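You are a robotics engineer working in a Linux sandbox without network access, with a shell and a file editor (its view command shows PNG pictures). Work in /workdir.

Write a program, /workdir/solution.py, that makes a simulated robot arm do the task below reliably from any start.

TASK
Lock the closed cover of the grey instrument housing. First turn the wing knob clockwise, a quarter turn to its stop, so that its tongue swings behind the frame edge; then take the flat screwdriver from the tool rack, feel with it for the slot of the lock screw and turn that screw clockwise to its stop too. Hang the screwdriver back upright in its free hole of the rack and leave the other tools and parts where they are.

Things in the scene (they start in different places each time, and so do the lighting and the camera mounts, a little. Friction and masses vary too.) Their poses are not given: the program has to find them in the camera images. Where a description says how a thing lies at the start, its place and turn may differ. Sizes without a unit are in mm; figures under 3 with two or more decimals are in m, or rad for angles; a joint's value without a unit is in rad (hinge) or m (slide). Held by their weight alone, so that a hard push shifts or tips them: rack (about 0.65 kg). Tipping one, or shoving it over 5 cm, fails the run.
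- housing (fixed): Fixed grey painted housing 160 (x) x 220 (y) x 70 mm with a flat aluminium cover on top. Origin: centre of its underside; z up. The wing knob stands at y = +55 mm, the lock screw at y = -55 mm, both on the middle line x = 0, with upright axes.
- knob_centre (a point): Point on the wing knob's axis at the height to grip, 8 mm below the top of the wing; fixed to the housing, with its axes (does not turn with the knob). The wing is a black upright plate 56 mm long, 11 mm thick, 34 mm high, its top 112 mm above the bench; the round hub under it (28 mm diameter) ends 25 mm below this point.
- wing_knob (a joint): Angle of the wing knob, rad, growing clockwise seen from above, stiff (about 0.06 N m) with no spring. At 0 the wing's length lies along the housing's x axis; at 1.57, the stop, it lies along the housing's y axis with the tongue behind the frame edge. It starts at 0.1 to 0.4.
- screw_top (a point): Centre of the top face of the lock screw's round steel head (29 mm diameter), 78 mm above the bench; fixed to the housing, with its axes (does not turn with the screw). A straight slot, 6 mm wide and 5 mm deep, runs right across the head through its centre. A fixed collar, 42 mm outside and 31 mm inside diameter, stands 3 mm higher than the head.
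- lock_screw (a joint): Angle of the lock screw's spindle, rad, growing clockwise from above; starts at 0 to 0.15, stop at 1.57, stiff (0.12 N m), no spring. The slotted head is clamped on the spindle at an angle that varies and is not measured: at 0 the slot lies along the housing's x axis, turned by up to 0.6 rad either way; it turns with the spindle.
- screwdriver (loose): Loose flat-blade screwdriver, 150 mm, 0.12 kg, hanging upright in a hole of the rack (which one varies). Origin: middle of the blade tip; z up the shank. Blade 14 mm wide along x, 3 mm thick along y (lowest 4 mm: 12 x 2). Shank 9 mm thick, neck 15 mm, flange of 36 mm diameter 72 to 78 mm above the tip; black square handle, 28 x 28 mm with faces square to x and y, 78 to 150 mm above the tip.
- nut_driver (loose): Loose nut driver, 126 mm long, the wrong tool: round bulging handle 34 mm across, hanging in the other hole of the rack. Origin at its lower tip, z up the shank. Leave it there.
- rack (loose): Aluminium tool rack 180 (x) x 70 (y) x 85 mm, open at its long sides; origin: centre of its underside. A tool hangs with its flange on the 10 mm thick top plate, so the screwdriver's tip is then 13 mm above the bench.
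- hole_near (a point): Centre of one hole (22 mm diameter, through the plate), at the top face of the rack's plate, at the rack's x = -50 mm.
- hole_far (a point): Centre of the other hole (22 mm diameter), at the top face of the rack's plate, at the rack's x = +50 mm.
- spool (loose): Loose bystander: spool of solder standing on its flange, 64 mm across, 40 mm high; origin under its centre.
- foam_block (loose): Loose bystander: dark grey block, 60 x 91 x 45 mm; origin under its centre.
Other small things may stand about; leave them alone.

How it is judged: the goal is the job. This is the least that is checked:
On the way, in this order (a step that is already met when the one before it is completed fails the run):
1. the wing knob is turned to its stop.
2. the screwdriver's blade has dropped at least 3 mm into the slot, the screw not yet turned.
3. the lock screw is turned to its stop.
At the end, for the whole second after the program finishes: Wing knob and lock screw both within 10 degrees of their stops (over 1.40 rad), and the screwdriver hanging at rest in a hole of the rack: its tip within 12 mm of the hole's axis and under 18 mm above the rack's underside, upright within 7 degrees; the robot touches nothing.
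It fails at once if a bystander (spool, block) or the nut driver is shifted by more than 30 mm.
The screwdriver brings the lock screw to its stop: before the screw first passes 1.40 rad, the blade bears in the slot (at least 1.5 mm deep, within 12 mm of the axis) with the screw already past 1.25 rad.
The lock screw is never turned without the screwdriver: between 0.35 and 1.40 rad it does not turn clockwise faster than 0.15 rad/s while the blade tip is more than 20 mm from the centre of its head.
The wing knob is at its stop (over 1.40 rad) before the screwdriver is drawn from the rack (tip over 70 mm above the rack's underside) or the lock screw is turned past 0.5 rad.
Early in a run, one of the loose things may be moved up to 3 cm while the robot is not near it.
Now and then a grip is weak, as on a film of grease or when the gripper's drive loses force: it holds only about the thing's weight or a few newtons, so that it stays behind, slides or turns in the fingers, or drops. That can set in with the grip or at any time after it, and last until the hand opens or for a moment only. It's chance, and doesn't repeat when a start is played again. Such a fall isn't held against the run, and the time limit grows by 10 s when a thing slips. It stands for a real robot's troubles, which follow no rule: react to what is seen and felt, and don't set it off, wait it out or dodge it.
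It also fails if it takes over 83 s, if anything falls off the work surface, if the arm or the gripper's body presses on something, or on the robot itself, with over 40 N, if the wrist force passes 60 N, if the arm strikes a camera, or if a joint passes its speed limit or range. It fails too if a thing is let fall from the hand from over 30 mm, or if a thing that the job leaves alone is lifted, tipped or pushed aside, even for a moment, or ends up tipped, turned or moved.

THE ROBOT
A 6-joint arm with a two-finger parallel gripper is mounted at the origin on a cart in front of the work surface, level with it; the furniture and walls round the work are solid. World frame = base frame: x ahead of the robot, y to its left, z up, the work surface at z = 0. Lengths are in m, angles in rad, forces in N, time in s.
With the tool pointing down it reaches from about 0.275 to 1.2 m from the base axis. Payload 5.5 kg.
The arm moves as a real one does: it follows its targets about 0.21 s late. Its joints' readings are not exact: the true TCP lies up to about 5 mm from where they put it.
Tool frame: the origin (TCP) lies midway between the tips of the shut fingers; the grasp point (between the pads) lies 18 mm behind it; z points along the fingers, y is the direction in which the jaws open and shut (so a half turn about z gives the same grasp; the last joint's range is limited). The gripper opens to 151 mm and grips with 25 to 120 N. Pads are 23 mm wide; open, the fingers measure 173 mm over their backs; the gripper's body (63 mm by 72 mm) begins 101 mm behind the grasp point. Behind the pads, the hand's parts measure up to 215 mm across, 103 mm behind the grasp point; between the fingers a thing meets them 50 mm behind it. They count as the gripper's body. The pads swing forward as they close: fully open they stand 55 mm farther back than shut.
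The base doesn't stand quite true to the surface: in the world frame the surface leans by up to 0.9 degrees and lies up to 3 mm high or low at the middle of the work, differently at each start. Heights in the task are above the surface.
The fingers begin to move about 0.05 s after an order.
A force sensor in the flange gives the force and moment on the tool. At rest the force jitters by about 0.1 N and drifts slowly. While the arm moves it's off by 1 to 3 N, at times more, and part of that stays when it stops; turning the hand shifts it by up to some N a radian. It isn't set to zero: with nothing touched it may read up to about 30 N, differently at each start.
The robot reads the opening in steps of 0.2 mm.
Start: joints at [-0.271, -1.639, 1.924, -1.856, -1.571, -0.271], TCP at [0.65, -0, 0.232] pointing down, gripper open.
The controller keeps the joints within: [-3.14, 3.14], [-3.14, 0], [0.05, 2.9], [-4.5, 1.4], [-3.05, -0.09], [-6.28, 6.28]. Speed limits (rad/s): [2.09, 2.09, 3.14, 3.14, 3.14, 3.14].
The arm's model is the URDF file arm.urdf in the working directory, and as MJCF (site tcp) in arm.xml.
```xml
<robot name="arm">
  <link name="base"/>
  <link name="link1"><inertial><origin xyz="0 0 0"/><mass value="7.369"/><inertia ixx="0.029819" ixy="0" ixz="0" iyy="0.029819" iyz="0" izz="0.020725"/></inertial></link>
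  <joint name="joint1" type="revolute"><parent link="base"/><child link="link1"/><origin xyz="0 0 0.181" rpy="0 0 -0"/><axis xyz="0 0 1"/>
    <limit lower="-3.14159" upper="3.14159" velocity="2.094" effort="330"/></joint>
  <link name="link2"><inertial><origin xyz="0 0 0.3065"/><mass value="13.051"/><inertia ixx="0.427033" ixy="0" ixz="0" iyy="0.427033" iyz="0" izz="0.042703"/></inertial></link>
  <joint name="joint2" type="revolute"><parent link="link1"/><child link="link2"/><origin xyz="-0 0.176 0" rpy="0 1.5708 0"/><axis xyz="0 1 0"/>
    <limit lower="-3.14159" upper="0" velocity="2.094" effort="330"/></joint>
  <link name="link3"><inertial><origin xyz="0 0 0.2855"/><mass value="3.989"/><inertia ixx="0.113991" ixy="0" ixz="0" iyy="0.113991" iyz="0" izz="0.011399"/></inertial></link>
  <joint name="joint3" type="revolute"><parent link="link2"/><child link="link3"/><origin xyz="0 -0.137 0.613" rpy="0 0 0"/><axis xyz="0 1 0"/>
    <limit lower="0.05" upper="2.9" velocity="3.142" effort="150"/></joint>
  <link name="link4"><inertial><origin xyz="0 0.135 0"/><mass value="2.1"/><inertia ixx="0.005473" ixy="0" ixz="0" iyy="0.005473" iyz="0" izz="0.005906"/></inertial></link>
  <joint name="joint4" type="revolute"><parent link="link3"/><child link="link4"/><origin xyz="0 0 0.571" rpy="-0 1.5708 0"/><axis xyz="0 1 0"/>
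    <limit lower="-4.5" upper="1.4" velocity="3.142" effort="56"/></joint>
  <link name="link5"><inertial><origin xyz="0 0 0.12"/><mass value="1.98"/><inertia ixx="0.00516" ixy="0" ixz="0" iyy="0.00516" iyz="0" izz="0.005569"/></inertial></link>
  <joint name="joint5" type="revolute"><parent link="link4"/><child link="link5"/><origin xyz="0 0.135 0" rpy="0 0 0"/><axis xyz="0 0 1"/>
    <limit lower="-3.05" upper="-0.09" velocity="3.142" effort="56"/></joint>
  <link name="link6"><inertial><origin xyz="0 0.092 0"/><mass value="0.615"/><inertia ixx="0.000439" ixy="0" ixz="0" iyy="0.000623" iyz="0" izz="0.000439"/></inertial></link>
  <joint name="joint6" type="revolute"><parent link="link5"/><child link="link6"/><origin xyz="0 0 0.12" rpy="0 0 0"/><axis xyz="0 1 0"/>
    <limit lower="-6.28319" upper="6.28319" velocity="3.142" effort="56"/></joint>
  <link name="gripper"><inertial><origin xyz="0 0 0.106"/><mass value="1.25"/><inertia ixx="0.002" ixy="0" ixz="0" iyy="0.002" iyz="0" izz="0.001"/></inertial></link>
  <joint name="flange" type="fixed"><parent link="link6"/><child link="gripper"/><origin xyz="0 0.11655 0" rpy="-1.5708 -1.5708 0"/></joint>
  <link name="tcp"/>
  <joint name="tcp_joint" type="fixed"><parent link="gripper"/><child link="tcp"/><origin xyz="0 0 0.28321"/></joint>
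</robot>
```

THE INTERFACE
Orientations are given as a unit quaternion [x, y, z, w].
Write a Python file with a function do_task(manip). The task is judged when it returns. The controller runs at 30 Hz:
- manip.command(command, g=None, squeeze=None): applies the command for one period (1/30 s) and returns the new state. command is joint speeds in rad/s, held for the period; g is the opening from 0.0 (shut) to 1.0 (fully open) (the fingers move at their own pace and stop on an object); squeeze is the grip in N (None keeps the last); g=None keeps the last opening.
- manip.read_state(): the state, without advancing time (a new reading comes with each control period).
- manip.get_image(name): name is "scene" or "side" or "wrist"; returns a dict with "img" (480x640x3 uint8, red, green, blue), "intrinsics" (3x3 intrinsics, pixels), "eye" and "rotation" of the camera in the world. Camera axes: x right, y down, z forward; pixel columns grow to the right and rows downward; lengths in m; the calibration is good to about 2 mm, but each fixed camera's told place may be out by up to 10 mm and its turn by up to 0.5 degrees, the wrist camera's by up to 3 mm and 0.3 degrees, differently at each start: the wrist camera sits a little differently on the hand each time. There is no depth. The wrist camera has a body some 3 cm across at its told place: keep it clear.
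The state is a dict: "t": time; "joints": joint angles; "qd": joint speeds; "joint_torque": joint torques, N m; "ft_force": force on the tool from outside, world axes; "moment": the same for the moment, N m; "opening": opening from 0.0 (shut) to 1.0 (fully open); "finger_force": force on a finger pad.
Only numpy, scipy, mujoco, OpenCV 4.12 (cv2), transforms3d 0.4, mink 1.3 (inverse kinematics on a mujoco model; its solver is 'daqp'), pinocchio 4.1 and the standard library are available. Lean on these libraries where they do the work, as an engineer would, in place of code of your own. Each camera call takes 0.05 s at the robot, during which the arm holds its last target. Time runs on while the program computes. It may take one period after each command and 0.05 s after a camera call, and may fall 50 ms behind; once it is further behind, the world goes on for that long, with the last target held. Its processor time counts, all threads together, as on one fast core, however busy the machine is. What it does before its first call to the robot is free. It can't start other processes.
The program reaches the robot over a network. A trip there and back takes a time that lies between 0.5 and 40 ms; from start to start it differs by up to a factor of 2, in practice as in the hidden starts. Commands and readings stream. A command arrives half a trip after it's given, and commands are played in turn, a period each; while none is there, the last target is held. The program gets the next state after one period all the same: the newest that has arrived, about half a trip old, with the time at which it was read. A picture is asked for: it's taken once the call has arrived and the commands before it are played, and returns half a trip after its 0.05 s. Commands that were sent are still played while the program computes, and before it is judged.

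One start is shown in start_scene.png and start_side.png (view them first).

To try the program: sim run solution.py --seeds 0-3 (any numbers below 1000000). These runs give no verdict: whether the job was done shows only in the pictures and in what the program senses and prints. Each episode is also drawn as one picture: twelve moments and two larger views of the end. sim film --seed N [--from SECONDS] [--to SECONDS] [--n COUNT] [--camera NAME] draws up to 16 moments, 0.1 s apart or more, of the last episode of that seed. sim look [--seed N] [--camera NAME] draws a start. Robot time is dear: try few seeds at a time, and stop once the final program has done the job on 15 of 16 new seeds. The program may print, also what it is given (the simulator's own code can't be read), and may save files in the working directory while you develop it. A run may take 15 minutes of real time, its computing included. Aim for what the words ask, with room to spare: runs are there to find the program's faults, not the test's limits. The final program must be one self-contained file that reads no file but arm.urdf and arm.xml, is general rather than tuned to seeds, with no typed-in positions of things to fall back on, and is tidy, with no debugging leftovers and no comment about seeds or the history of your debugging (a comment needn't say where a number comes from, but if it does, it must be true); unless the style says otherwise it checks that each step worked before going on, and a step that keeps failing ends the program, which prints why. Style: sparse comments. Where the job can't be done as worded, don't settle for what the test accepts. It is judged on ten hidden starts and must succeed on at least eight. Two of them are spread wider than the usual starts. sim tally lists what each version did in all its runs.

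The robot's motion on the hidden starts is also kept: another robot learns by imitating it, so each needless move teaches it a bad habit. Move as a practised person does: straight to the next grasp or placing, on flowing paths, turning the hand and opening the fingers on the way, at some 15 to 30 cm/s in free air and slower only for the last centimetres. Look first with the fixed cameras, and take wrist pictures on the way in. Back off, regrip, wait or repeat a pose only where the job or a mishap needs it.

```bash
cd /workdir; ls -la; cat arm.xml; sim --help; sim run --help; nproc
```

View /workdir/start_scene.png

View /workdir/start_side.png

```text
total 824
drwxr-xr-x  3 agent agent   4096 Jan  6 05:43 .
drwxr-xr-x 23 root  root    4096 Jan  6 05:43 ..
-rw-r--r--  1 agent agent   2863 Jan  1  1970 arm.urdf
-rw-r--r--  1 agent agent   1917 Jan  1  1970 arm.xml
drwxr-xr-x  2 agent agent   4096 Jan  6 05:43 pics
-rw-r--r--  1 agent agent 368673 Jan  1  1970 start_scene.png
-rw-r--r--  1 agent agent 449709 Jan  1  1970 start_side.png
<mujoco model="arm">
  <compiler angle="radian" eulerseq="XYZ"/>
  <worldbody>
    <body name="link1" pos="0 0 0.181" euler="0 0 -0">
      <joint name="joint1" axis="0 0 1" range="-3.14159 3.14159" armature="7.42"/>
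      <inertial pos="0 0 0" mass="7.369" fullinertia="0.029819 0.029819 0.020725 0 0 0"/>
      <body name="link2" pos="-0 0.176 0" euler="0 1.5708 0">
        <joint name="joint2" axis="0 1 0" range="-3.14159 0" armature="7.43"/>
        <inertial pos="0 0 0.3065" mass="13.051" fullinertia="0.427033 0.427033 0.042703 0 0 0"/>
        <body name="link3" pos="0 -0.137 0.613" euler="0 0 0">
          <joint name="joint3" axis="0 1 0" range="0.05 2.9" armature="2.79"/>
          <inertial pos="0 0 0.2855" mass="3.989" fullinertia="0.113991 0.113991 0.011399 0 0 0"/>
          <body name="link4" pos="0 0 0.571" euler="-0 1.5708 0">
            <joint name="joint4" axis="0 1 0" range="-4.5 1.4" armature="0.85"/>
            <inertial pos="0 0.135 0" mass="2.1" fullinertia="0.005473 0.005473 0.005906 0 0 0"/>
            <body name="link5" pos="0 0.135 0" euler="0 0 0">
              <joint name="joint5" axis="0 0 1" range="-3.05 -0.09" armature="0.842"/>
              <inertial pos="0 0 0.12" mass="1.98" fullinertia="0.00516 0.00516 0.005569 0 0 0"/>
              <body name="link6" pos="0 0 0.12" euler="0 0 0">
                <joint name="joint6" axis="0 1 0" range="-6.28319 6.28319" armature="0.833"/>
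                <inertial pos="0 0.092 0" mass="0.615" fullinertia="0.000439 0.000623 0.000439 0 0 0"/>
                <body name="gripper" pos="0 0.11655 0" euler="-1.5708 -1.5708 0">
                  <inertial pos="0 0 0.106" mass="1.25" diaginertia="0.002 0.002 0.001"/>
                  <site name="tcp" pos="0 0 0.28321"/>
                </body>
              </body>
            </body>
          </body>
        </body>
      </body>
    </body>
  </worldbody>
</mujoco>usage: sim [-h] {run,look,film,tally} ...

positional arguments:
  {run,look,film,tally}

options:
  -h, --help            show this help message and exit
usage: sim run [-h] [--seeds SEEDS] [--film] program

positional arguments:
  program

options:
  -h, --help     show this help message and exit
  --seeds SEEDS
  --film
4
```

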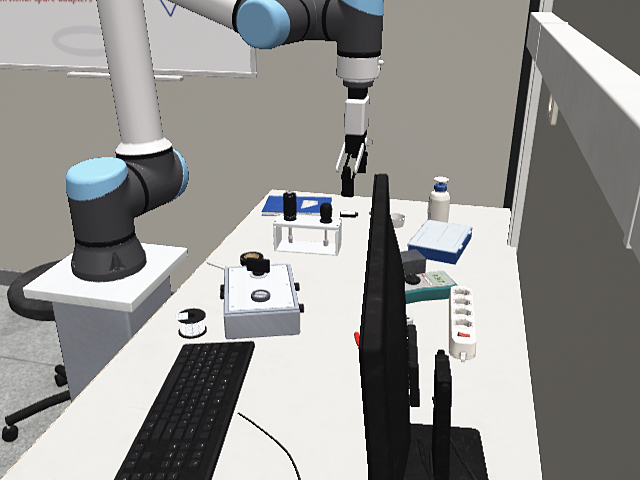

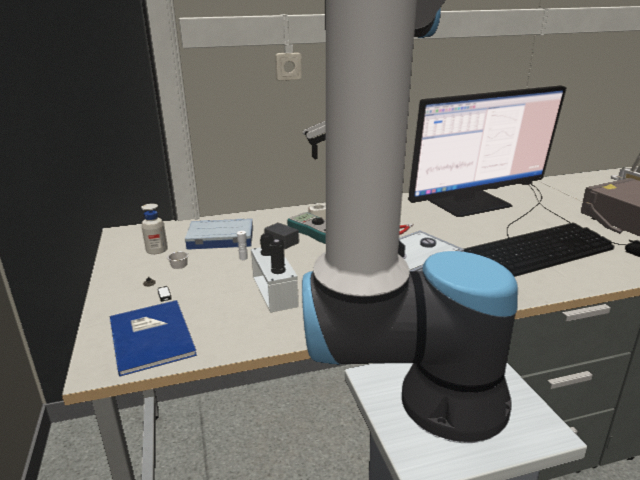

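```bash
cd /workdir; sim look --help; sim film --help; for s in 1 2 3; do sim look --seed $s; done; sim look --seed 1 --camera wrist; ls pics; sim tally
```

```text
usage: sim look [-h] [--seed SEED] [--camera CAMERA]

options:
  -h, --help       show this help message and exit
  --seed SEED
  --camera CAMERA
usage: sim film [-h] [--seed SEED] [--from START] [--to STOP] [--n N]
                [--camera CAMERA]

options:
  -h, --help       show this help message and exit
  --seed SEED
  --from START
  --to STOP
  --n N
  --camera CAMERA
picture: /workdir/pics/look_1.png
picture: /workdir/pics/look_2.png
picture: /workdir/pics/look_3.png
picture: /workdir/pics/look_4.png
look_1.png
look_2.png
look_3.png
look_4.png
no runs yet
```

```bash
cd /workdir; python -c "
import cv2,numpy as np
I=[cv2.imread(f'pics/look_{i}.png') for i in (1,2,3,4)]
print([i.shape for i in I])
"
```

View /workdir/pics/look_1.png

View /workdir/pics/look_4.png

```text
[(480, 640, 3), (480, 640, 3), (480, 640, 3), (480, 640, 3)]
```

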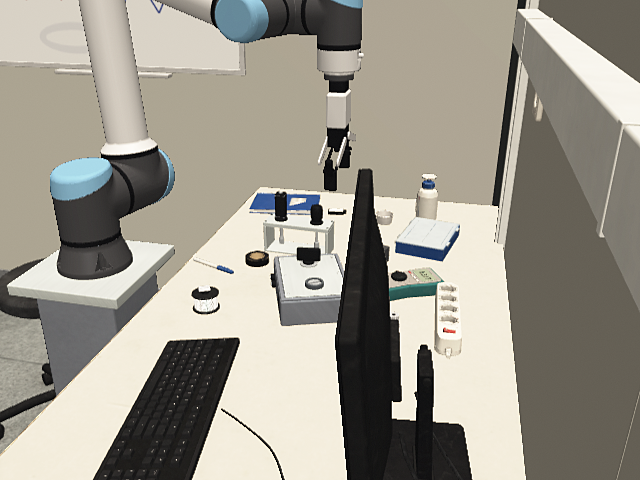

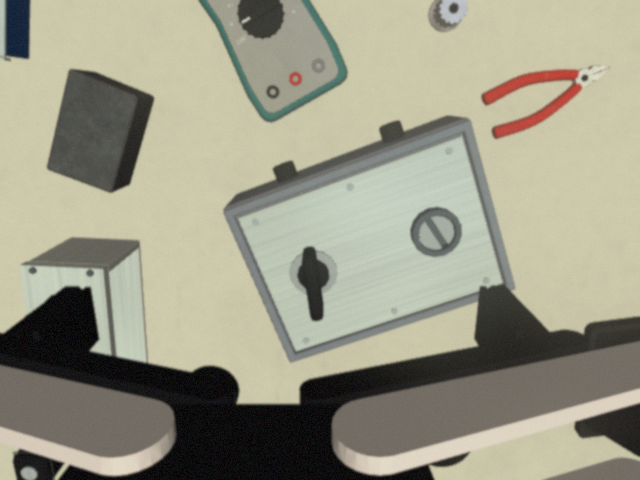

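```bash
cd /workdir; mkdir -p dev data; cat > dev/grab.py <<'E'
import pickle, glob, numpy as np, time
def do_task(manip):
    d={n:manip.get_image(n) for n in ("scene","side","wrist")}
    d['s']=manip.read_state()
    tag="%.5f"%d['scene']['eye'][0]
    pickle.dump(d,open(f'data/start_{tag}.pkl','wb'))
    np.set_printoptions(precision=4,suppress=True)
    print(tag)
    for n in ("scene","side","wrist"):
        print(n,np.array(d[n]['eye']),np.array(d[n]['rotation']).ravel(),np.array(d[n]['intrinsics']).ravel())
    print(d['s'])
E
time sim run dev/grab.py --seeds 0-7; ls data pics
```

```text
seed 0: ran (1.46 s)
  peaks (forces smoothed over 0.04 s; joint_speed as a share of its limit): {'wrist_N': 0.02, 'joint_speed': 0.0}
  printed:
    0.88104
    scene [ 0.881  -1.3196  0.7056] [ 0.8263  0.0953 -0.0792 -0.5494] [620.8766   0.     306.4123   0.     620.8766 238.8476   0.       0.
       1.    ]
    side [-0.6286  0.4215  0.6624] [-0.496   0.6872 -0.4212  0.323 ] [514.2153   0.     319.1793   0.     514.2153 241.634    0.       0.
       1.    ]
    wrist [ 0.7329 -0.0109  0.4557] [-0.6985  0.6987  0.1091 -0.1094] [467.6676   0.     319.5714   0.     467.6676 241.7597   0.       0.
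       1.    ]
    {'t': 0.1583, 'joints': array([-0.271 , -1.6387,  1.9242, -1.8563, -1.5708, -0.271 ]), 'qd': array([-0.0003,  0.0012, -0.0012,  0.0003, -0.0006, -0.0003]), 'joint_torque': array([ -0.3898, -40.1486, -47.1936,  -4.5138,  -0.0282,   0.018 ]), 'ft_force': array([ 2.4695,  4.407 , -7.3382]), 'moment': array([ 0.0746, -0.0726, -0.013 ]), 'finger_force': 0.0, 'opening': 1.0001923076923076}
seed 1: ran (1.46 s)
  peaks (forces smoothed over 0.04 s; joint_speed as a share of its limit): {'wrist_N': 0.03, 'joint_speed': 0.0}
  printed:
    0.90760
    scene [ 0.9076 -1.2936  0.7099] [ 0.8304  0.0992 -0.0718 -0.5435] [620.8766   0.     306.4123   0.     620.8766 238.8476   0.       0.
       1.    ]
    side [-0.6026  0.4321  0.694 ] [-0.5021  0.6939 -0.4178  0.3033] [514.2153   0.     319.1793   0.     514.2153 241.634    0.       0.
       1.    ]
    wrist [ 0.7329 -0.0109  0.4557] [-0.6985  0.6987  0.1091 -0.1094] [467.6676   0.     319.5714   0.     467.6676 241.7597   0.       0.
       1.    ]
    {'t': 0.1583, 'joints': array([-0.271 , -1.6387,  1.9242, -1.8563, -1.5708, -0.271 ]), 'qd': array([-0.0002,  0.0001,  0.0008,  0.0007,  0.    ,  0.0003]), 'joint_torque': array([ -0.2154, -39.4376, -47.3227,  -4.5462,   0.0538,  -0.01  ]), 'ft_force': array([ 0.4452, -4.4644, -1.9516]), 'moment': array([-0.0166,  0.025 , -0.0716]), 'finger_force': 0.0, 'opening': 1.0001923076923076}
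seed 2: ran (1.46 s)
  peaks (forces smoothed over 0.04 s; joint_speed as a share of its limit): {'wrist_N': 0.03, 'joint_speed': 0.0}
  printed:
    0.87303
    scene [ 0.873  -1.3182  0.7051] [ 0.8274  0.1106 -0.0646 -0.5468] [620.8766   0.     306.4123   0.     620.8766 238.8476   0.       0.
       1.    ]
    side [-0.6067  0.4219  0.676 ] [-0.5003  0.683  -0.4163  0.3316] [514.2153   0.     319.1793   0.     514.2153 241.634    0.       0.
       1.    ]
    wrist [ 0.7329 -0.0109  0.4557] [-0.6985  0.6987  0.1091 -0.1094] [467.6676   0.     319.5714   0.     467.6676 241.7597   0.       0.
       1.    ]
    {'t': 0.1583, 'joints': array([-0.271 , -1.6387,  1.9242, -1.8563, -1.5708, -0.271 ]), 'qd': array([-0.0004,  0.001 ,  0.0003, -0.0006, -0.0001, -0.0003]), 'joint_torque': array([ -0.4741, -40.4373, -47.1347,  -4.581 ,  -0.0623,   0.0476]), 'ft_force': array([-0.458 , -1.1235, -6.1673]), 'moment': array([ 0.109 , -0.0124, -0.0056]), 'finger_force': 0.0, 'opening': 1.0001923076923076}
seed 3: ran (1.46 s)
  peaks (forces smoothed over 0.04 s; joint_speed as a share of its limit): {'wrist_N': 0.03, 'joint_speed': 0.0}
  printed:
    0.87502
    scene [ 0.875  -1.3013  0.7208] [ 0.8283  0.122  -0.0569 -0.5439] [620.8766   0.     306.4123   0.     620.8766 238.8476   0.       0.
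       1.    ]
    side [-0.6391  0.4254  0.6553] [-0.5201  0.666  -0.4301  0.3178] [514.2153   0.     319.1793   0.     514.2153 241.634    0.       0.
       1.    ]
    wrist [ 0.7329 -0.0109  0.4557] [-0.6985  0.6987  0.1091 -0.1094] [467.6676   0.     319.5714   0.     467.6676 241.7597   0.       0.
       1.    ]
    {'t': 0.1583, 'joints': array([-0.271 , -1.6387,  1.9242, -1.8563, -1.5708, -0.271 ]), 'qd': array([-0.    ,  0.0004, -0.0009,  0.0011, -0.0002, -0.0001]), 'joint_torque': array([  0.1245, -41.5168, -46.9285,  -4.488 ,  -0.0381,   0.0357]), 'ft_force': array([2.0558, 0.6719, 1.0501]), 'moment': array([ 0.0001, -0.0365,  0.0048]), 'finger_force': 0.0, 'opening': 1.0001923076923076}
seed 4: ran (1.46 s)
  peaks (forces smoothed over 0.04 s; joint_speed as a share of its limit): {'wrist_N': 0.04, 'joint_speed': 0.0}
  printed:
    0.89784
    scene [ 0.8978 -1.286   0.742 ] [ 0.8361  0.1064 -0.0731 -0.5331] [620.8766   0.     306.4123   0.     620.8766 238.8476   0.       0.
       1.    ]
    side [-0.6152  0.4333  0.6937] [-0.5136  0.6766 -0.4295  0.3064] [514.2153   0.     319.1793   0.     514.2153 241.634    0.       0.
       1.    ]
    wrist [ 0.7329 -0.0109  0.4557] [-0.6985  0.6987  0.1091 -0.1094] [467.6676   0.     319.5714   0.     467.6676 241.7597   0.       0.
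       1.    ]
    {'t': 0.1583, 'joints': array([-0.271 , -1.6387,  1.9242, -1.8563, -1.5708, -0.271 ]), 'qd': array([ 0.0004,  0.0001, -0.0009,  0.0009, -0.0001, -0.0002]), 'joint_torque': array([ -0.1106, -39.7723, -47.3184,  -4.5037,   0.0393,  -0.0013]), 'ft_force': array([-6.0756, -1.094 , -1.5824]), 'moment': array([-0.0156,  0.1517, -0.0264]), 'finger_force': 0.0, 'opening': 1.0001923076923076}
seed 5: ran (1.46 s)
  peaks (forces smoothed over 0.04 s; joint_speed as a share of its limit): {'wrist_N': 0.03, 'joint_speed': 0.0}
  printed:
    0.88797
    scene [ 0.888  -1.2922  0.6968] [ 0.8259  0.0953 -0.0723 -0.551 ] [620.8766   0.     306.4123   0.     620.8766 238.8476   0.       0.
       1.    ]
    side [-0.6011  0.4132  0.6711] [-0.504   0.6867 -0.4097  0.3263] [514.2153   0.     319.1793   0.     514.2153 241.634    0.       0.
       1.    ]
    wrist [ 0.7329 -0.0109  0.4557] [-0.6985  0.6987  0.1091 -0.1094] [467.6676   0.     319.5714   0.     467.6676 241.7597   0.       0.
       1.    ]
    {'t': 0.1583, 'joints': array([-0.271 , -1.6387,  1.9242, -1.8563, -1.5708, -0.271 ]), 'qd': array([-0.0003,  0.0003,  0.0002, -0.0006, -0.0003,  0.0007]), 'joint_torque': array([ -0.6398, -40.1013, -47.1733,  -4.5261,  -0.051 ,   0.0238]), 'ft_force': array([ 0.433 , -4.745 , -1.1383]), 'moment': array([-0.3447, -0.063 ,  0.09  ]), 'finger_force': 0.0, 'opening': 1.0001923076923076}
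seed 6: ran (1.46 s)
  peaks (forces smoothed over 0.04 s; joint_speed as a share of its limit): {'wrist_N': 0.04, 'joint_speed': 0.0}
  printed:
    0.90729
    scene [ 0.9073 -1.2837  0.7351] [ 0.8309  0.0992 -0.0796 -0.5416] [620.8766   0.     306.4123   0.     620.8766 238.8476   0.       0.
       1.    ]
    side [-0.6204  0.4231  0.7008] [-0.5166  0.6786 -0.4157  0.316 ] [514.2153   0.     319.1793   0.     514.2153 241.634    0.       0.
       1.    ]
    wrist [ 0.7329 -0.0109  0.4557] [-0.6985  0.6987  0.1091 -0.1094] [467.6676   0.     319.5714   0.     467.6676 241.7597   0.       0.
       1.    ]
    {'t': 0.1583, 'joints': array([-0.271 , -1.6387,  1.9242, -1.8563, -1.5708, -0.271 ]), 'qd': array([-0.0003,  0.0001, -0.0007,  0.0004, -0.0013,  0.0001]), 'joint_torque': array([ -0.3094, -39.4996, -47.3243,  -4.531 ,   0.056 ,   0.0019]), 'ft_force': array([-1.9266,  6.2025,  0.798 ]), 'moment': array([ 0.1571,  0.0693, -0.1851]), 'finger_force': 0.0, 'opening': 1.0001923076923076}
seed 7: ran (1.46 s)
  peaks (forces smoothed over 0.04 s; joint_speed as a share of its limit): {'wrist_N': 0.04, 'joint_speed': 0.0}
  printed:
    0.86164
    scene [ 0.8616 -1.3124  0.6973] [ 0.8249  0.0924 -0.0653 -0.5539] [620.8766   0.     306.4123   0.     620.8766 238.8476   0.       0.
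       1.    ]
    side [-0.633   0.402   0.6498] [-0.5145  0.6679 -0.4277  0.3259] [514.2153   0.     319.1793   0.     514.2153 241.634    0.       0.
       1.    ]
    wrist [ 0.7329 -0.0109  0.4557] [-0.6985  0.6987  0.1091 -0.1094] [467.6676   0.     319.5714   0.     467.6676 241.7597   0.       0.
       1.    ]
    {'t': 0.1583, 'joints': array([-0.271 , -1.6387,  1.9242, -1.8563, -1.5708, -0.271 ]), 'qd': array([-0.0009,  0.0002, -0.0009,  0.0001, -0.0005,  0.0001]), 'joint_torque': array([ -0.4772, -40.6883, -47.0153,  -4.5091,  -0.0878,   0.007 ]), 'ft_force': array([ 1.5065, -4.1716,  0.3605]), 'moment': array([-0.0864, -0.0378, -0.0524]), 'finger_force': 0.0, 'opening': 1.0001923076923076}
8 run
data:
start_0.86164.pkl
start_0.87303.pkl
start_0.87502.pkl
start_0.88104.pkl
start_0.88797.pkl
start_0.89784.pkl
start_0.90729.pkl
start_0.90760.pkl

pics:
look_1.png
look_2.png
look_3.png
look_4.png

real	0m16.860s
user	0m0.051s
sys	0m0.008s
```

```bash
cd /workdir; i=0; for t in 0.88104 0.90760 0.87303 0.87502 0.89784 0.88797 0.90729 0.86164; do [ -f data/start_$t.pkl ] && mv data/start_$t.pkl data/s$i.pkl; i=$((i+1)); done
python -c "
import cv2,numpy as np,pickle
D=[pickle.load(open(f'data/s{i}.pkl','rb')) for i in range(8)]
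def grid(L,c): return np.vstack([np.hstack(L[i:i+c]) for i in range(0,len(L),c)])[...,::-1]
cv2.imwrite('pics/g_scene.png',grid([cv2.resize(d['scene']['img'][150:370,160:440],None,fx=1.7,fy=1.7,interpolation=cv2.INTER_CUBIC) for d in D],4))
cv2.imwrite('pics/g_side.png',grid([cv2.resize(d['side']['img'][160:360,170:490],None,fx=1.5,fy=1.5,interpolation=cv2.INTER_CUBIC) for d in D],4))
cv2.imwrite('pics/g_wrist.png',grid([cv2.resize(d['wrist']['img'],None,fx=.75,fy=.75) for d in D],4))
"
```

View /workdir/pics/g_scene.png

View /workdir/pics/g_side.png

View /workdir/pics/g_wrist.png

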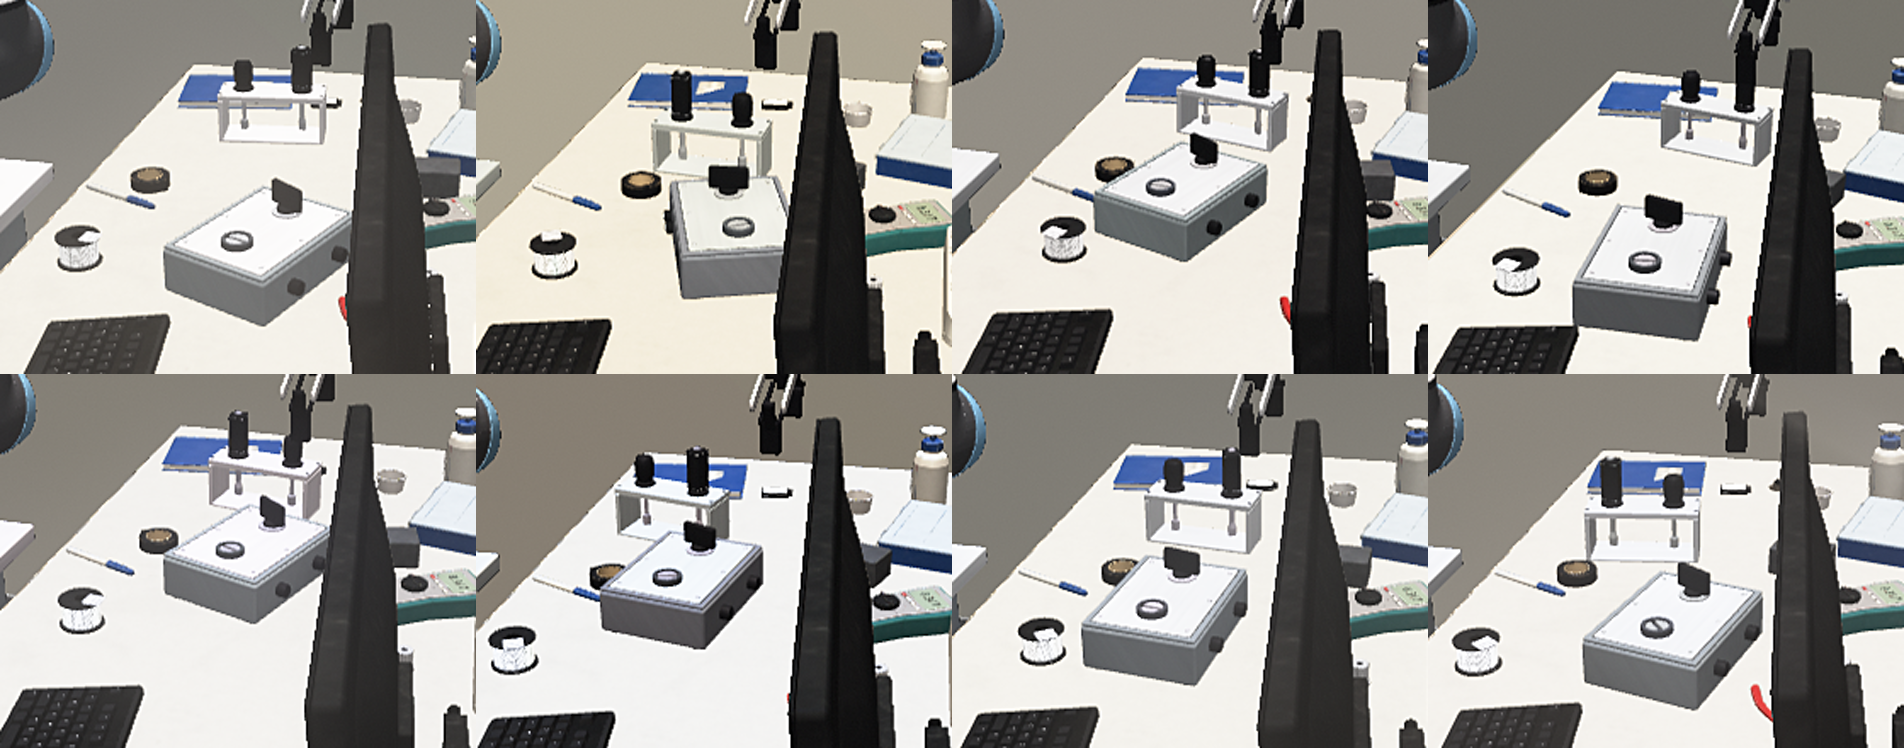

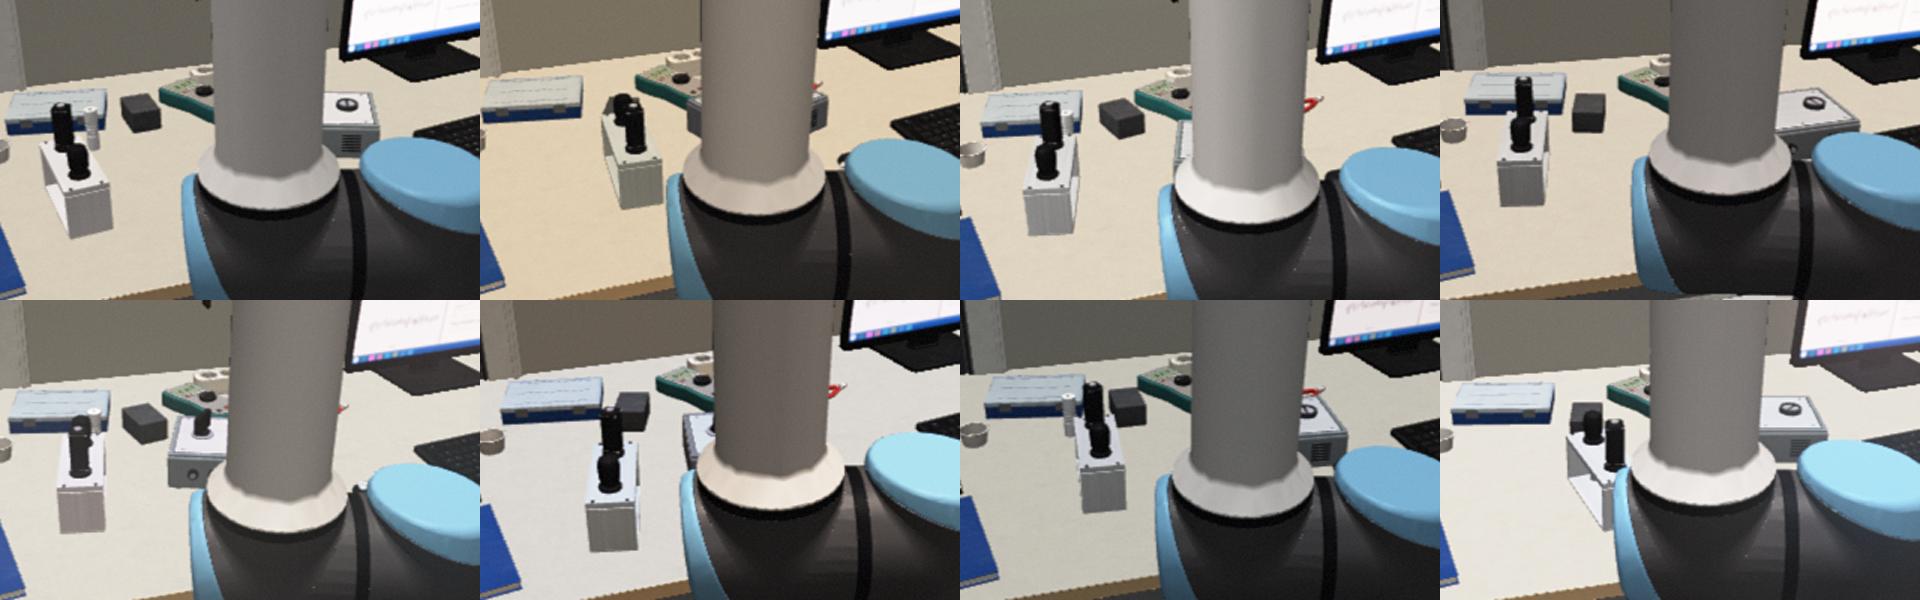

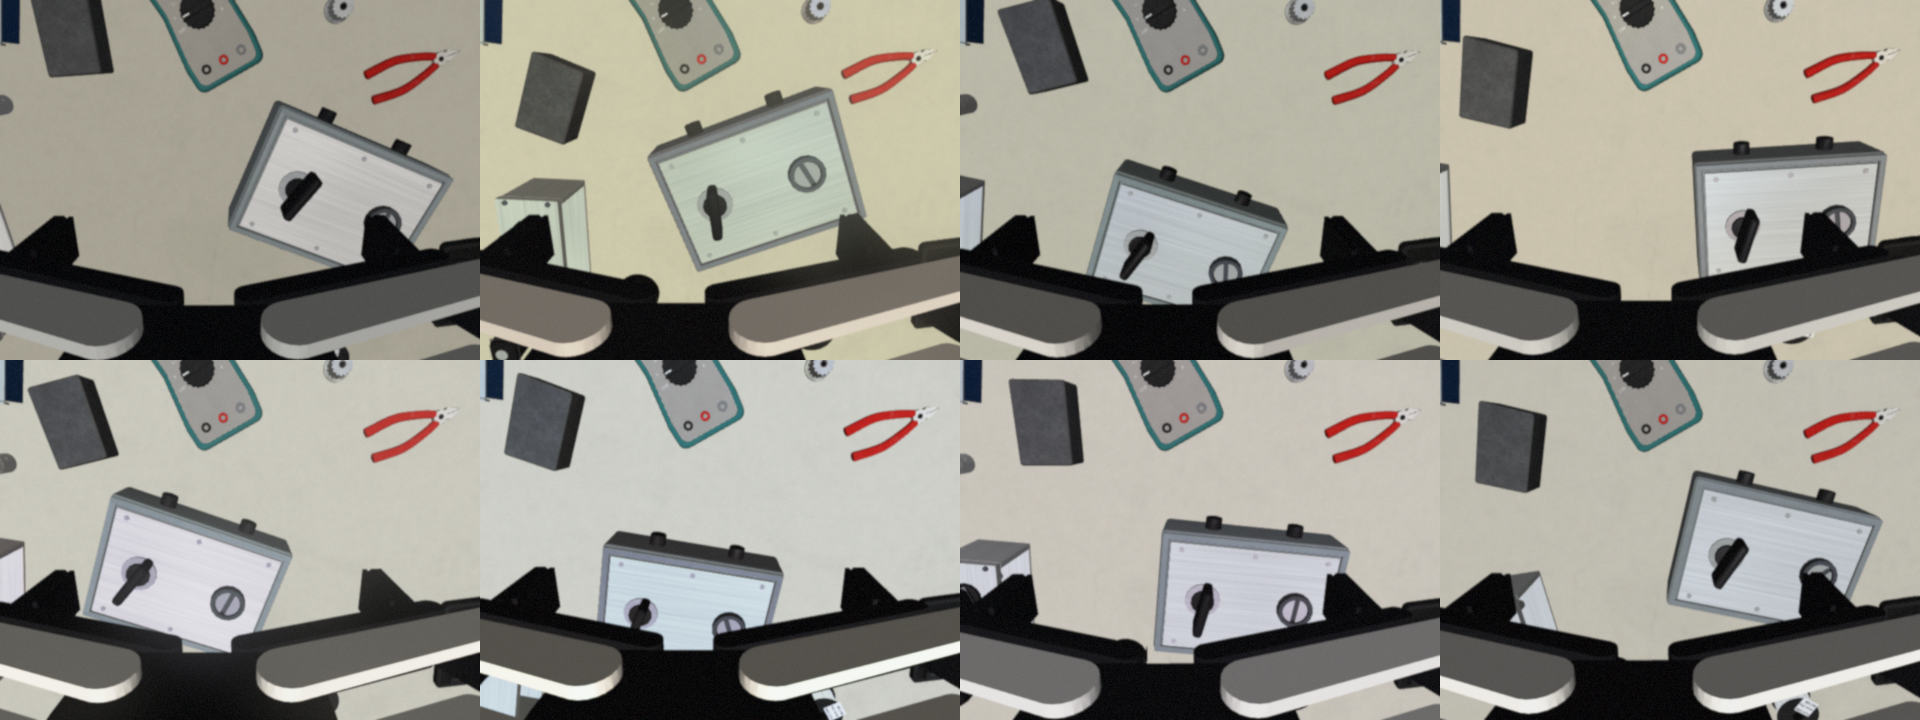

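```bash
cd /workdir; python -c "
import cv2,numpy as np,pickle
D=[pickle.load(open(f'data/s{i}.pkl','rb')) for i in range(8)]
def grid(L,c): return np.vstack([np.hstack(L[i:i+c]) for i in range(0,len(L),c)])[...,::-1]
C=[(272,100),(712-476,130),(1232-952,105),(1716-1428,115),(265,470-374),(672-476,500-374),(1203-952,505-374),(1642-1428,515-374)]
L=[]
for d,(u,v) in zip(D,C):
  u=int(160+u/1.7);v=int(150+v/1.7)
  L.append(cv2.resize(d['scene']['img'][v-40:v+40,u-40:u+40],None,fx=6,fy=6,interpolation=cv2.INTER_CUBIC))
cv2.imwrite('pics/g.png',grid(L,4))
cv2.imwrite('pics/h.png',cv2.resize(D[1]['wrist']['img'][100:380,200:540],None,fx=4,fy=4,interpolation=cv2.INTER_CUBIC)[...,::-1])
"
```

View /workdir/pics/g.png

View /workdir/pics/h.png

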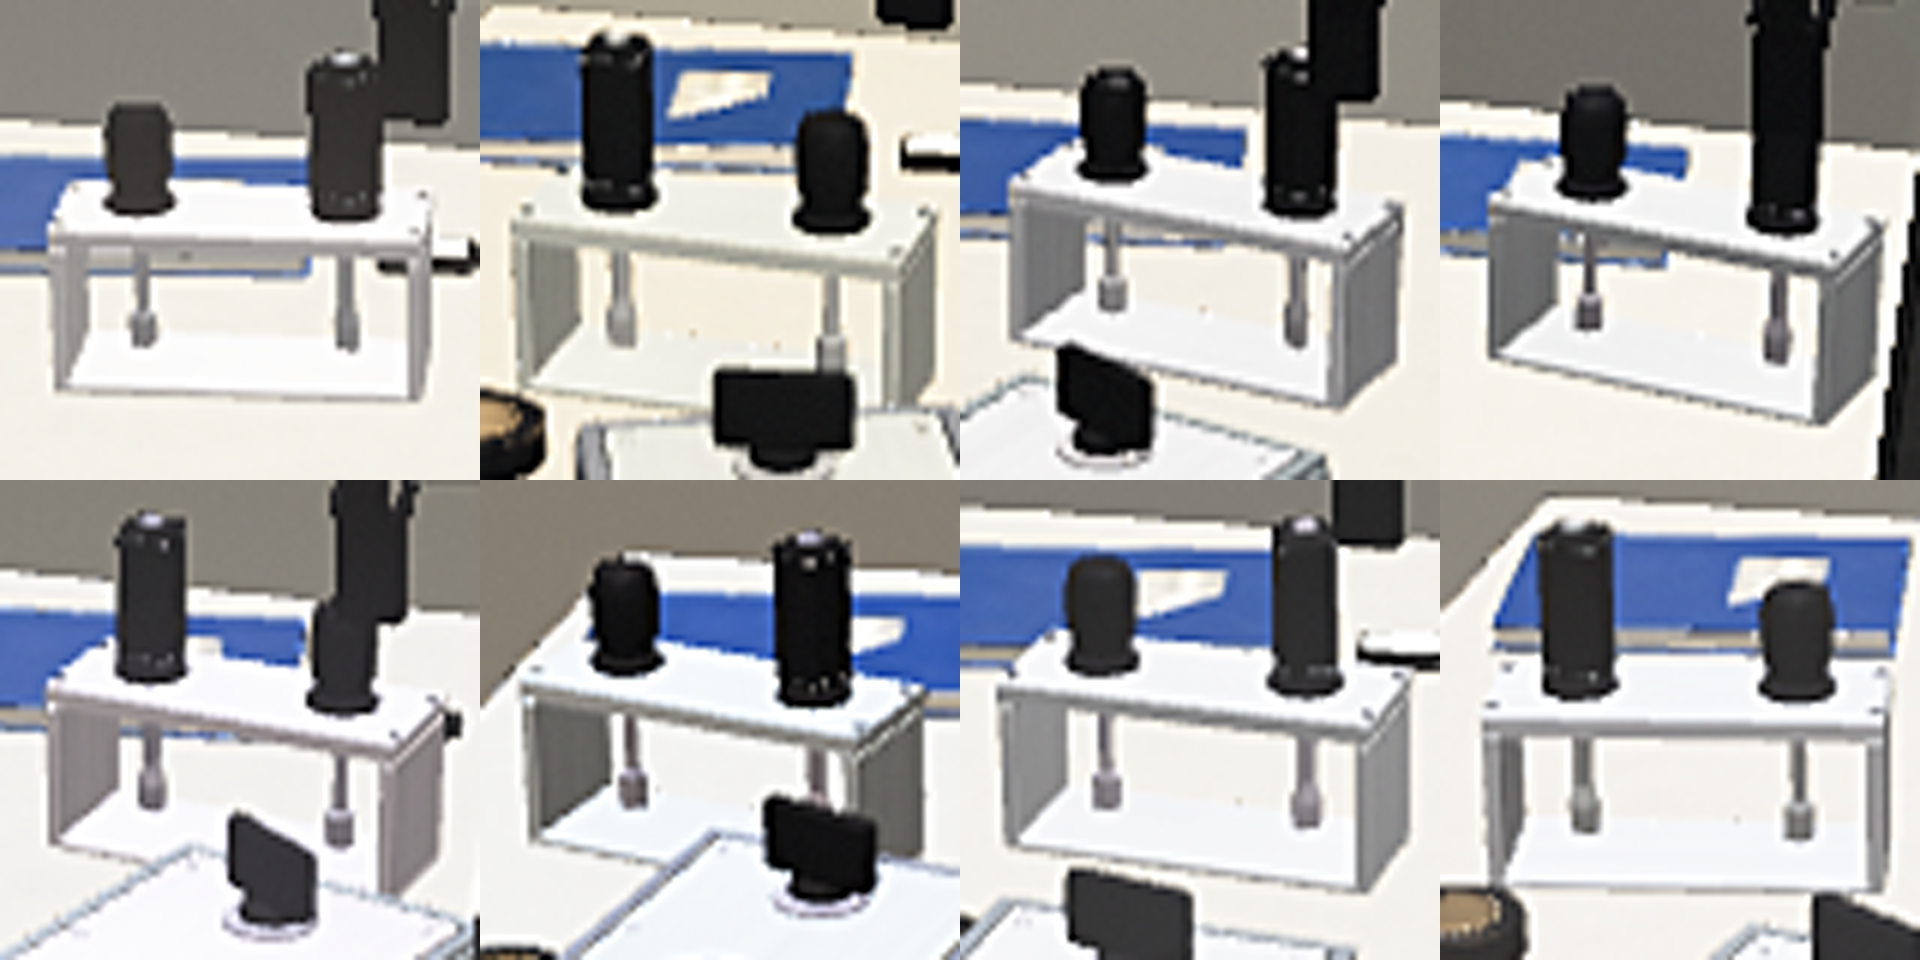

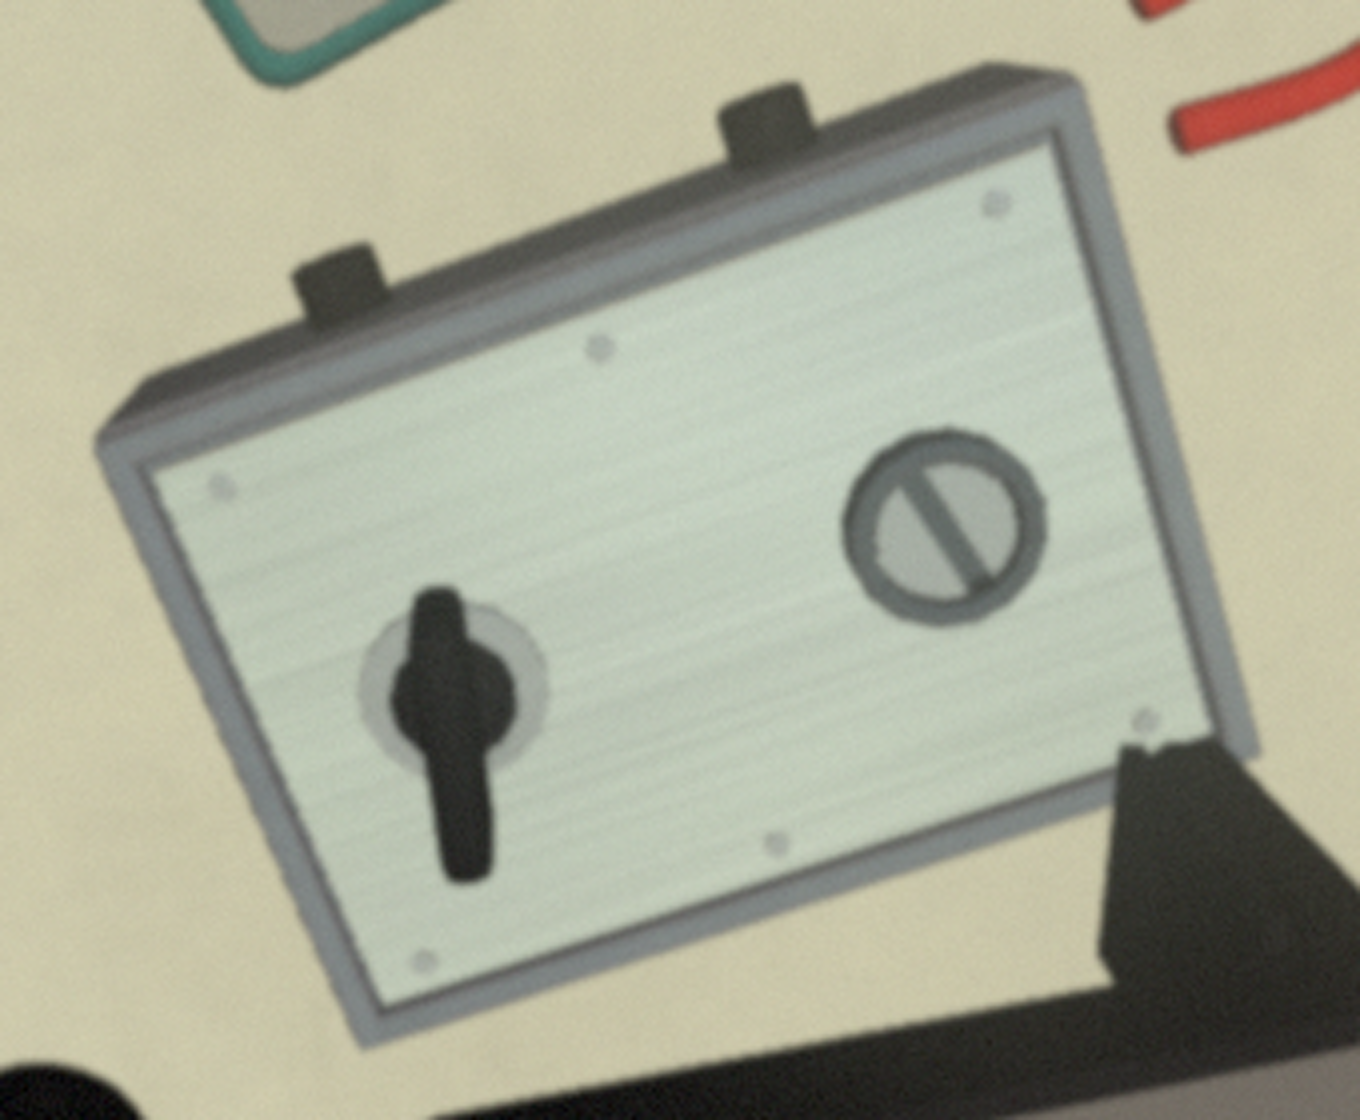

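```bash
cd /workdir; cat > dev/base.py <<'E'
import cv2
import mujoco
import numpy as np
from scipy.spatial.transform import Rotation

cv2.setNumThreads(1)
DT = 1 / 30
UP = np.array([0.0, 0.0, 1.0])

def rot_z(a):
    c, s = np.cos(a), np.sin(a)
    return np.array([[c, -s, 0], [s, c, 0], [0, 0, 1.0]])

def wrap(a, period):
    return (a + period / 2) % period - period / 2

def lattice(xs, ys, zs):
    return np.stack(np.meshgrid(xs, ys, zs, indexing="ij"), -1).reshape(-1, 3).astype(float)

def ring(x, y, z, r, n):
    a = np.arange(n) * 2 * np.pi / n
    return np.c_[x + r * np.cos(a), y + r * np.sin(a), np.full(n, z)]

class View:
    def __init__(self, shot):
        self.rgb = shot["img"]
        self.K = np.array(shot["intrinsics"], float)
        self.eye = np.array(shot["eye"], float)
        self.R = Rotation.from_quat(shot["rotation"]).as_matrix()
        r, g, b = cv2.split(self.rgb)
        value = cv2.max(cv2.max(r, g), b).astype(np.float32)
        black, white = np.percentile(value[::8, ::8], [3, 90])
        self.tone = (value - np.float32(black)) / np.float32(white - black)

    def project(self, pts):
        c = (pts - self.eye) @ self.R
        return c[..., :2] / np.maximum(c[..., 2:], 1e-3) * self.K[[0, 1], [0, 1]] + self.K[:2, 2]

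    def on_plane(self, uv, z):
        d = np.c_[(np.atleast_2d(uv) - self.K[:2, 2]) / self.K[[0, 1], [0, 1]], np.ones(len(np.atleast_2d(uv)))] @ self.R.T
        return self.eye + d * ((z - self.eye[2]) / d[:, 2:])

    def tones(self, pts):
        u, v = np.moveaxis(np.rint(self.project(pts)).astype(int), -1, 0)
        h, w = self.tone.shape
        inside = (u >= 0) & (u < w) & (v >= 0) & (v < h)
        return np.where(inside, self.tone[v.clip(0, h - 1), u.clip(0, w - 1)], np.nan)

def place(poses, pts):
    c, s = np.cos(poses[:, 2:]), np.sin(poses[:, 2:])
    x, y, z = pts.T
    return np.stack([poses[:, :1] + c * x - s * y, poses[:, 1:2] + s * x + c * y, 0 * c + z], -1)

BLACK, NOT_BLACK, GREY, BRIGHT = (-1, 0.2), (0.3, 9), (0.1, 0.65), (0.75, 9)

def likeness(view, poses, pattern):
    score = 0
    for (lo, hi), pts in pattern:
        t = view.tones(place(poses, pts))
        score = score + np.nan_to_num(np.clip(np.minimum(t - lo, hi - t) / 0.1 + 1, 0, 1), nan=0.4).mean(1)
    return score / len(pattern)

def search(views, pattern, xs, ys, yaws):
    def score(poses, pat):
        return np.mean([likeness(v, poses, pat) for v in views], 0)
    spots = lattice(xs, ys, [0])
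    spots = spots[np.argsort(-score(spots, pattern[:1]))[:len(spots) // 4]]
    spots = spots[np.argsort(-score(spots, pattern[:2]))[:60]]
    poses = (spots[:, None] + lattice([0], [0], yaws)).reshape(-1, 3)
    for step, keep in ((0.004, 6), (0.002, 2), (0.001, 1)):
        best = poses[np.argsort(-score(poses, pattern))[:keep]]
        d = np.arange(-2, 3)
        poses = (best[:, None] + lattice(d * step, d * step, d * step * 12)).reshape(-1, 3)
    s = score(poses, pattern)
    return poses[s >= s.max() - 0.005].mean(0), s.max()

# origin on the knob's axis
HOUSING = [
    (BLACK, lattice([0], [0], [0.080, 0.090, 0.100, 0.109])),
    (BRIGHT, ring(0, 0, 0.071, 0.037, 12)),
    (GREY, ring(0, -0.11, 0.080, 0.019, 12)),
    (BRIGHT, ring(0, -0.11, 0.071, 0.036, 12)),
    (BRIGHT, lattice([-0.062, 0.062], np.linspace(-0.145, 0.035, 6), [0.071])),
    (GREY, np.r_[lattice([-0.06, -0.03, 0, 0.03, 0.06], [-0.165], [0.01, 0.055])]),
]
# origin on the screwdriver's axis, x towards the nut driver
RACK = [
    (BLACK, lattice([0], [0], [0.088, 0.103, 0.118, 0.133, 0.146])),
    (NOT_BLACK, np.r_[ring(0, 0, 0.085, 0.029, 8), ring(0, 0, 0.13, 0.029, 8)]),
    (BLACK, np.r_[ring(0, 0, 0.090, 0.012, 6), ring(0, 0, 0.142, 0.010, 6)]),
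    (BLACK, np.r_[ring(0.1, 0, 0.090, 0.012, 6), ring(0.1, 0, 0.12, 0.010, 6)]),
    (NOT_BLACK, np.r_[ring(0.1, 0, 0.085, 0.029, 8), ring(0.1, 0, 0.155, 0.008, 4)]),
    (BRIGHT, lattice([-0.03, 0.03, 0.05, 0.07, 0.13], [-0.022, 0, 0.022], [0.085])),
]
E
cat > dev/t1.py <<'E'
from base import *
import pickle,time
L=[]
for i in range(8):
    d=pickle.load(open(f'data/s{i}.pkl','rb'))
    t=time.process_time()
    sc,si,wr=[View(d[n]) for n in('scene','side','wrist')]
    xs,ys,yaws=np.arange(.3,1.0,.007),np.arange(-.55,.55,.007),np.arange(-np.pi,np.pi,.13)
    h,s=search([sc],HOUSING,xs,ys,yaws); r,s2=search([sc,si],RACK,xs,ys,yaws)
    print(i,h.round(3),round(s,2),r.round(3),round(s2,2),round(time.process_time()-t,2))
    im=wr.rgb.copy()
    for _,p in HOUSING[:5]:
        for u in wr.project(place(h[None],p))[0]: cv2.circle(im,tuple(np.int32(u)),2,(255,0,0),-1)
    L.append(cv2.resize(im,None,fx=.75,fy=.75))
cv2.imwrite('pics/g.png',np.vstack([np.hstack(L[:4]),np.hstack(L[4:])])[...,::-1])
m=mujoco.MjModel.from_xml_path('arm.xml');dd=mujoco.MjData(m);dd.qpos[:]=d['s']['joints'];mujoco.mj_kinematics(m,dd);R=dd.site_xmat[0].reshape(3,3);print(dd.site_xpos,R,R.T@(wr.eye-dd.site_xpos[0]))
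E
python dev/t1.py
```

View /workdir/pics/g.png

```text
0 [ 0.597 -0.053 -0.413] 0.96 [ 0.521  0.405 -3.078] 0.76 0.17
1 [ 0.585 -0.011  0.354] 0.93 [0.449 0.204 0.039] 0.87 0.18
2 [ 0.524  0.071 -0.358] 0.96 [0.544 0.345 2.938] 0.82 0.17
3 [ 0.556 -0.105  0.056] 0.96 [0.575 0.338 2.98 ] 0.83 0.18
4 [ 0.558  0.115 -0.352] 0.96 [ 0.437  0.339 -0.12 ] 0.88 0.15
5 [ 0.51   0.074 -0.188] 0.96 [0.456 0.277 2.934] 0.85 0.18
6 [ 0.529 -0.003 -0.088] 0.95 [0.53  0.265 2.972] 0.77 0.16
7 [ 0.595 -0.06  -0.252] 0.96 [0.398 0.205 0.226] 0.9 0.16
[[ 6.50015478e-01 -8.35107813e-06  2.32010454e-01]] [[ 1.00000000e+00  5.74211436e-06 -2.46826083e-06]
 [ 5.74210088e-06 -1.00000000e+00 -5.45934030e-06]
 [-2.46829218e-06  5.45932612e-06 -1.00000000e+00]] [ 0.0828972   0.01088283 -0.22368528]
```

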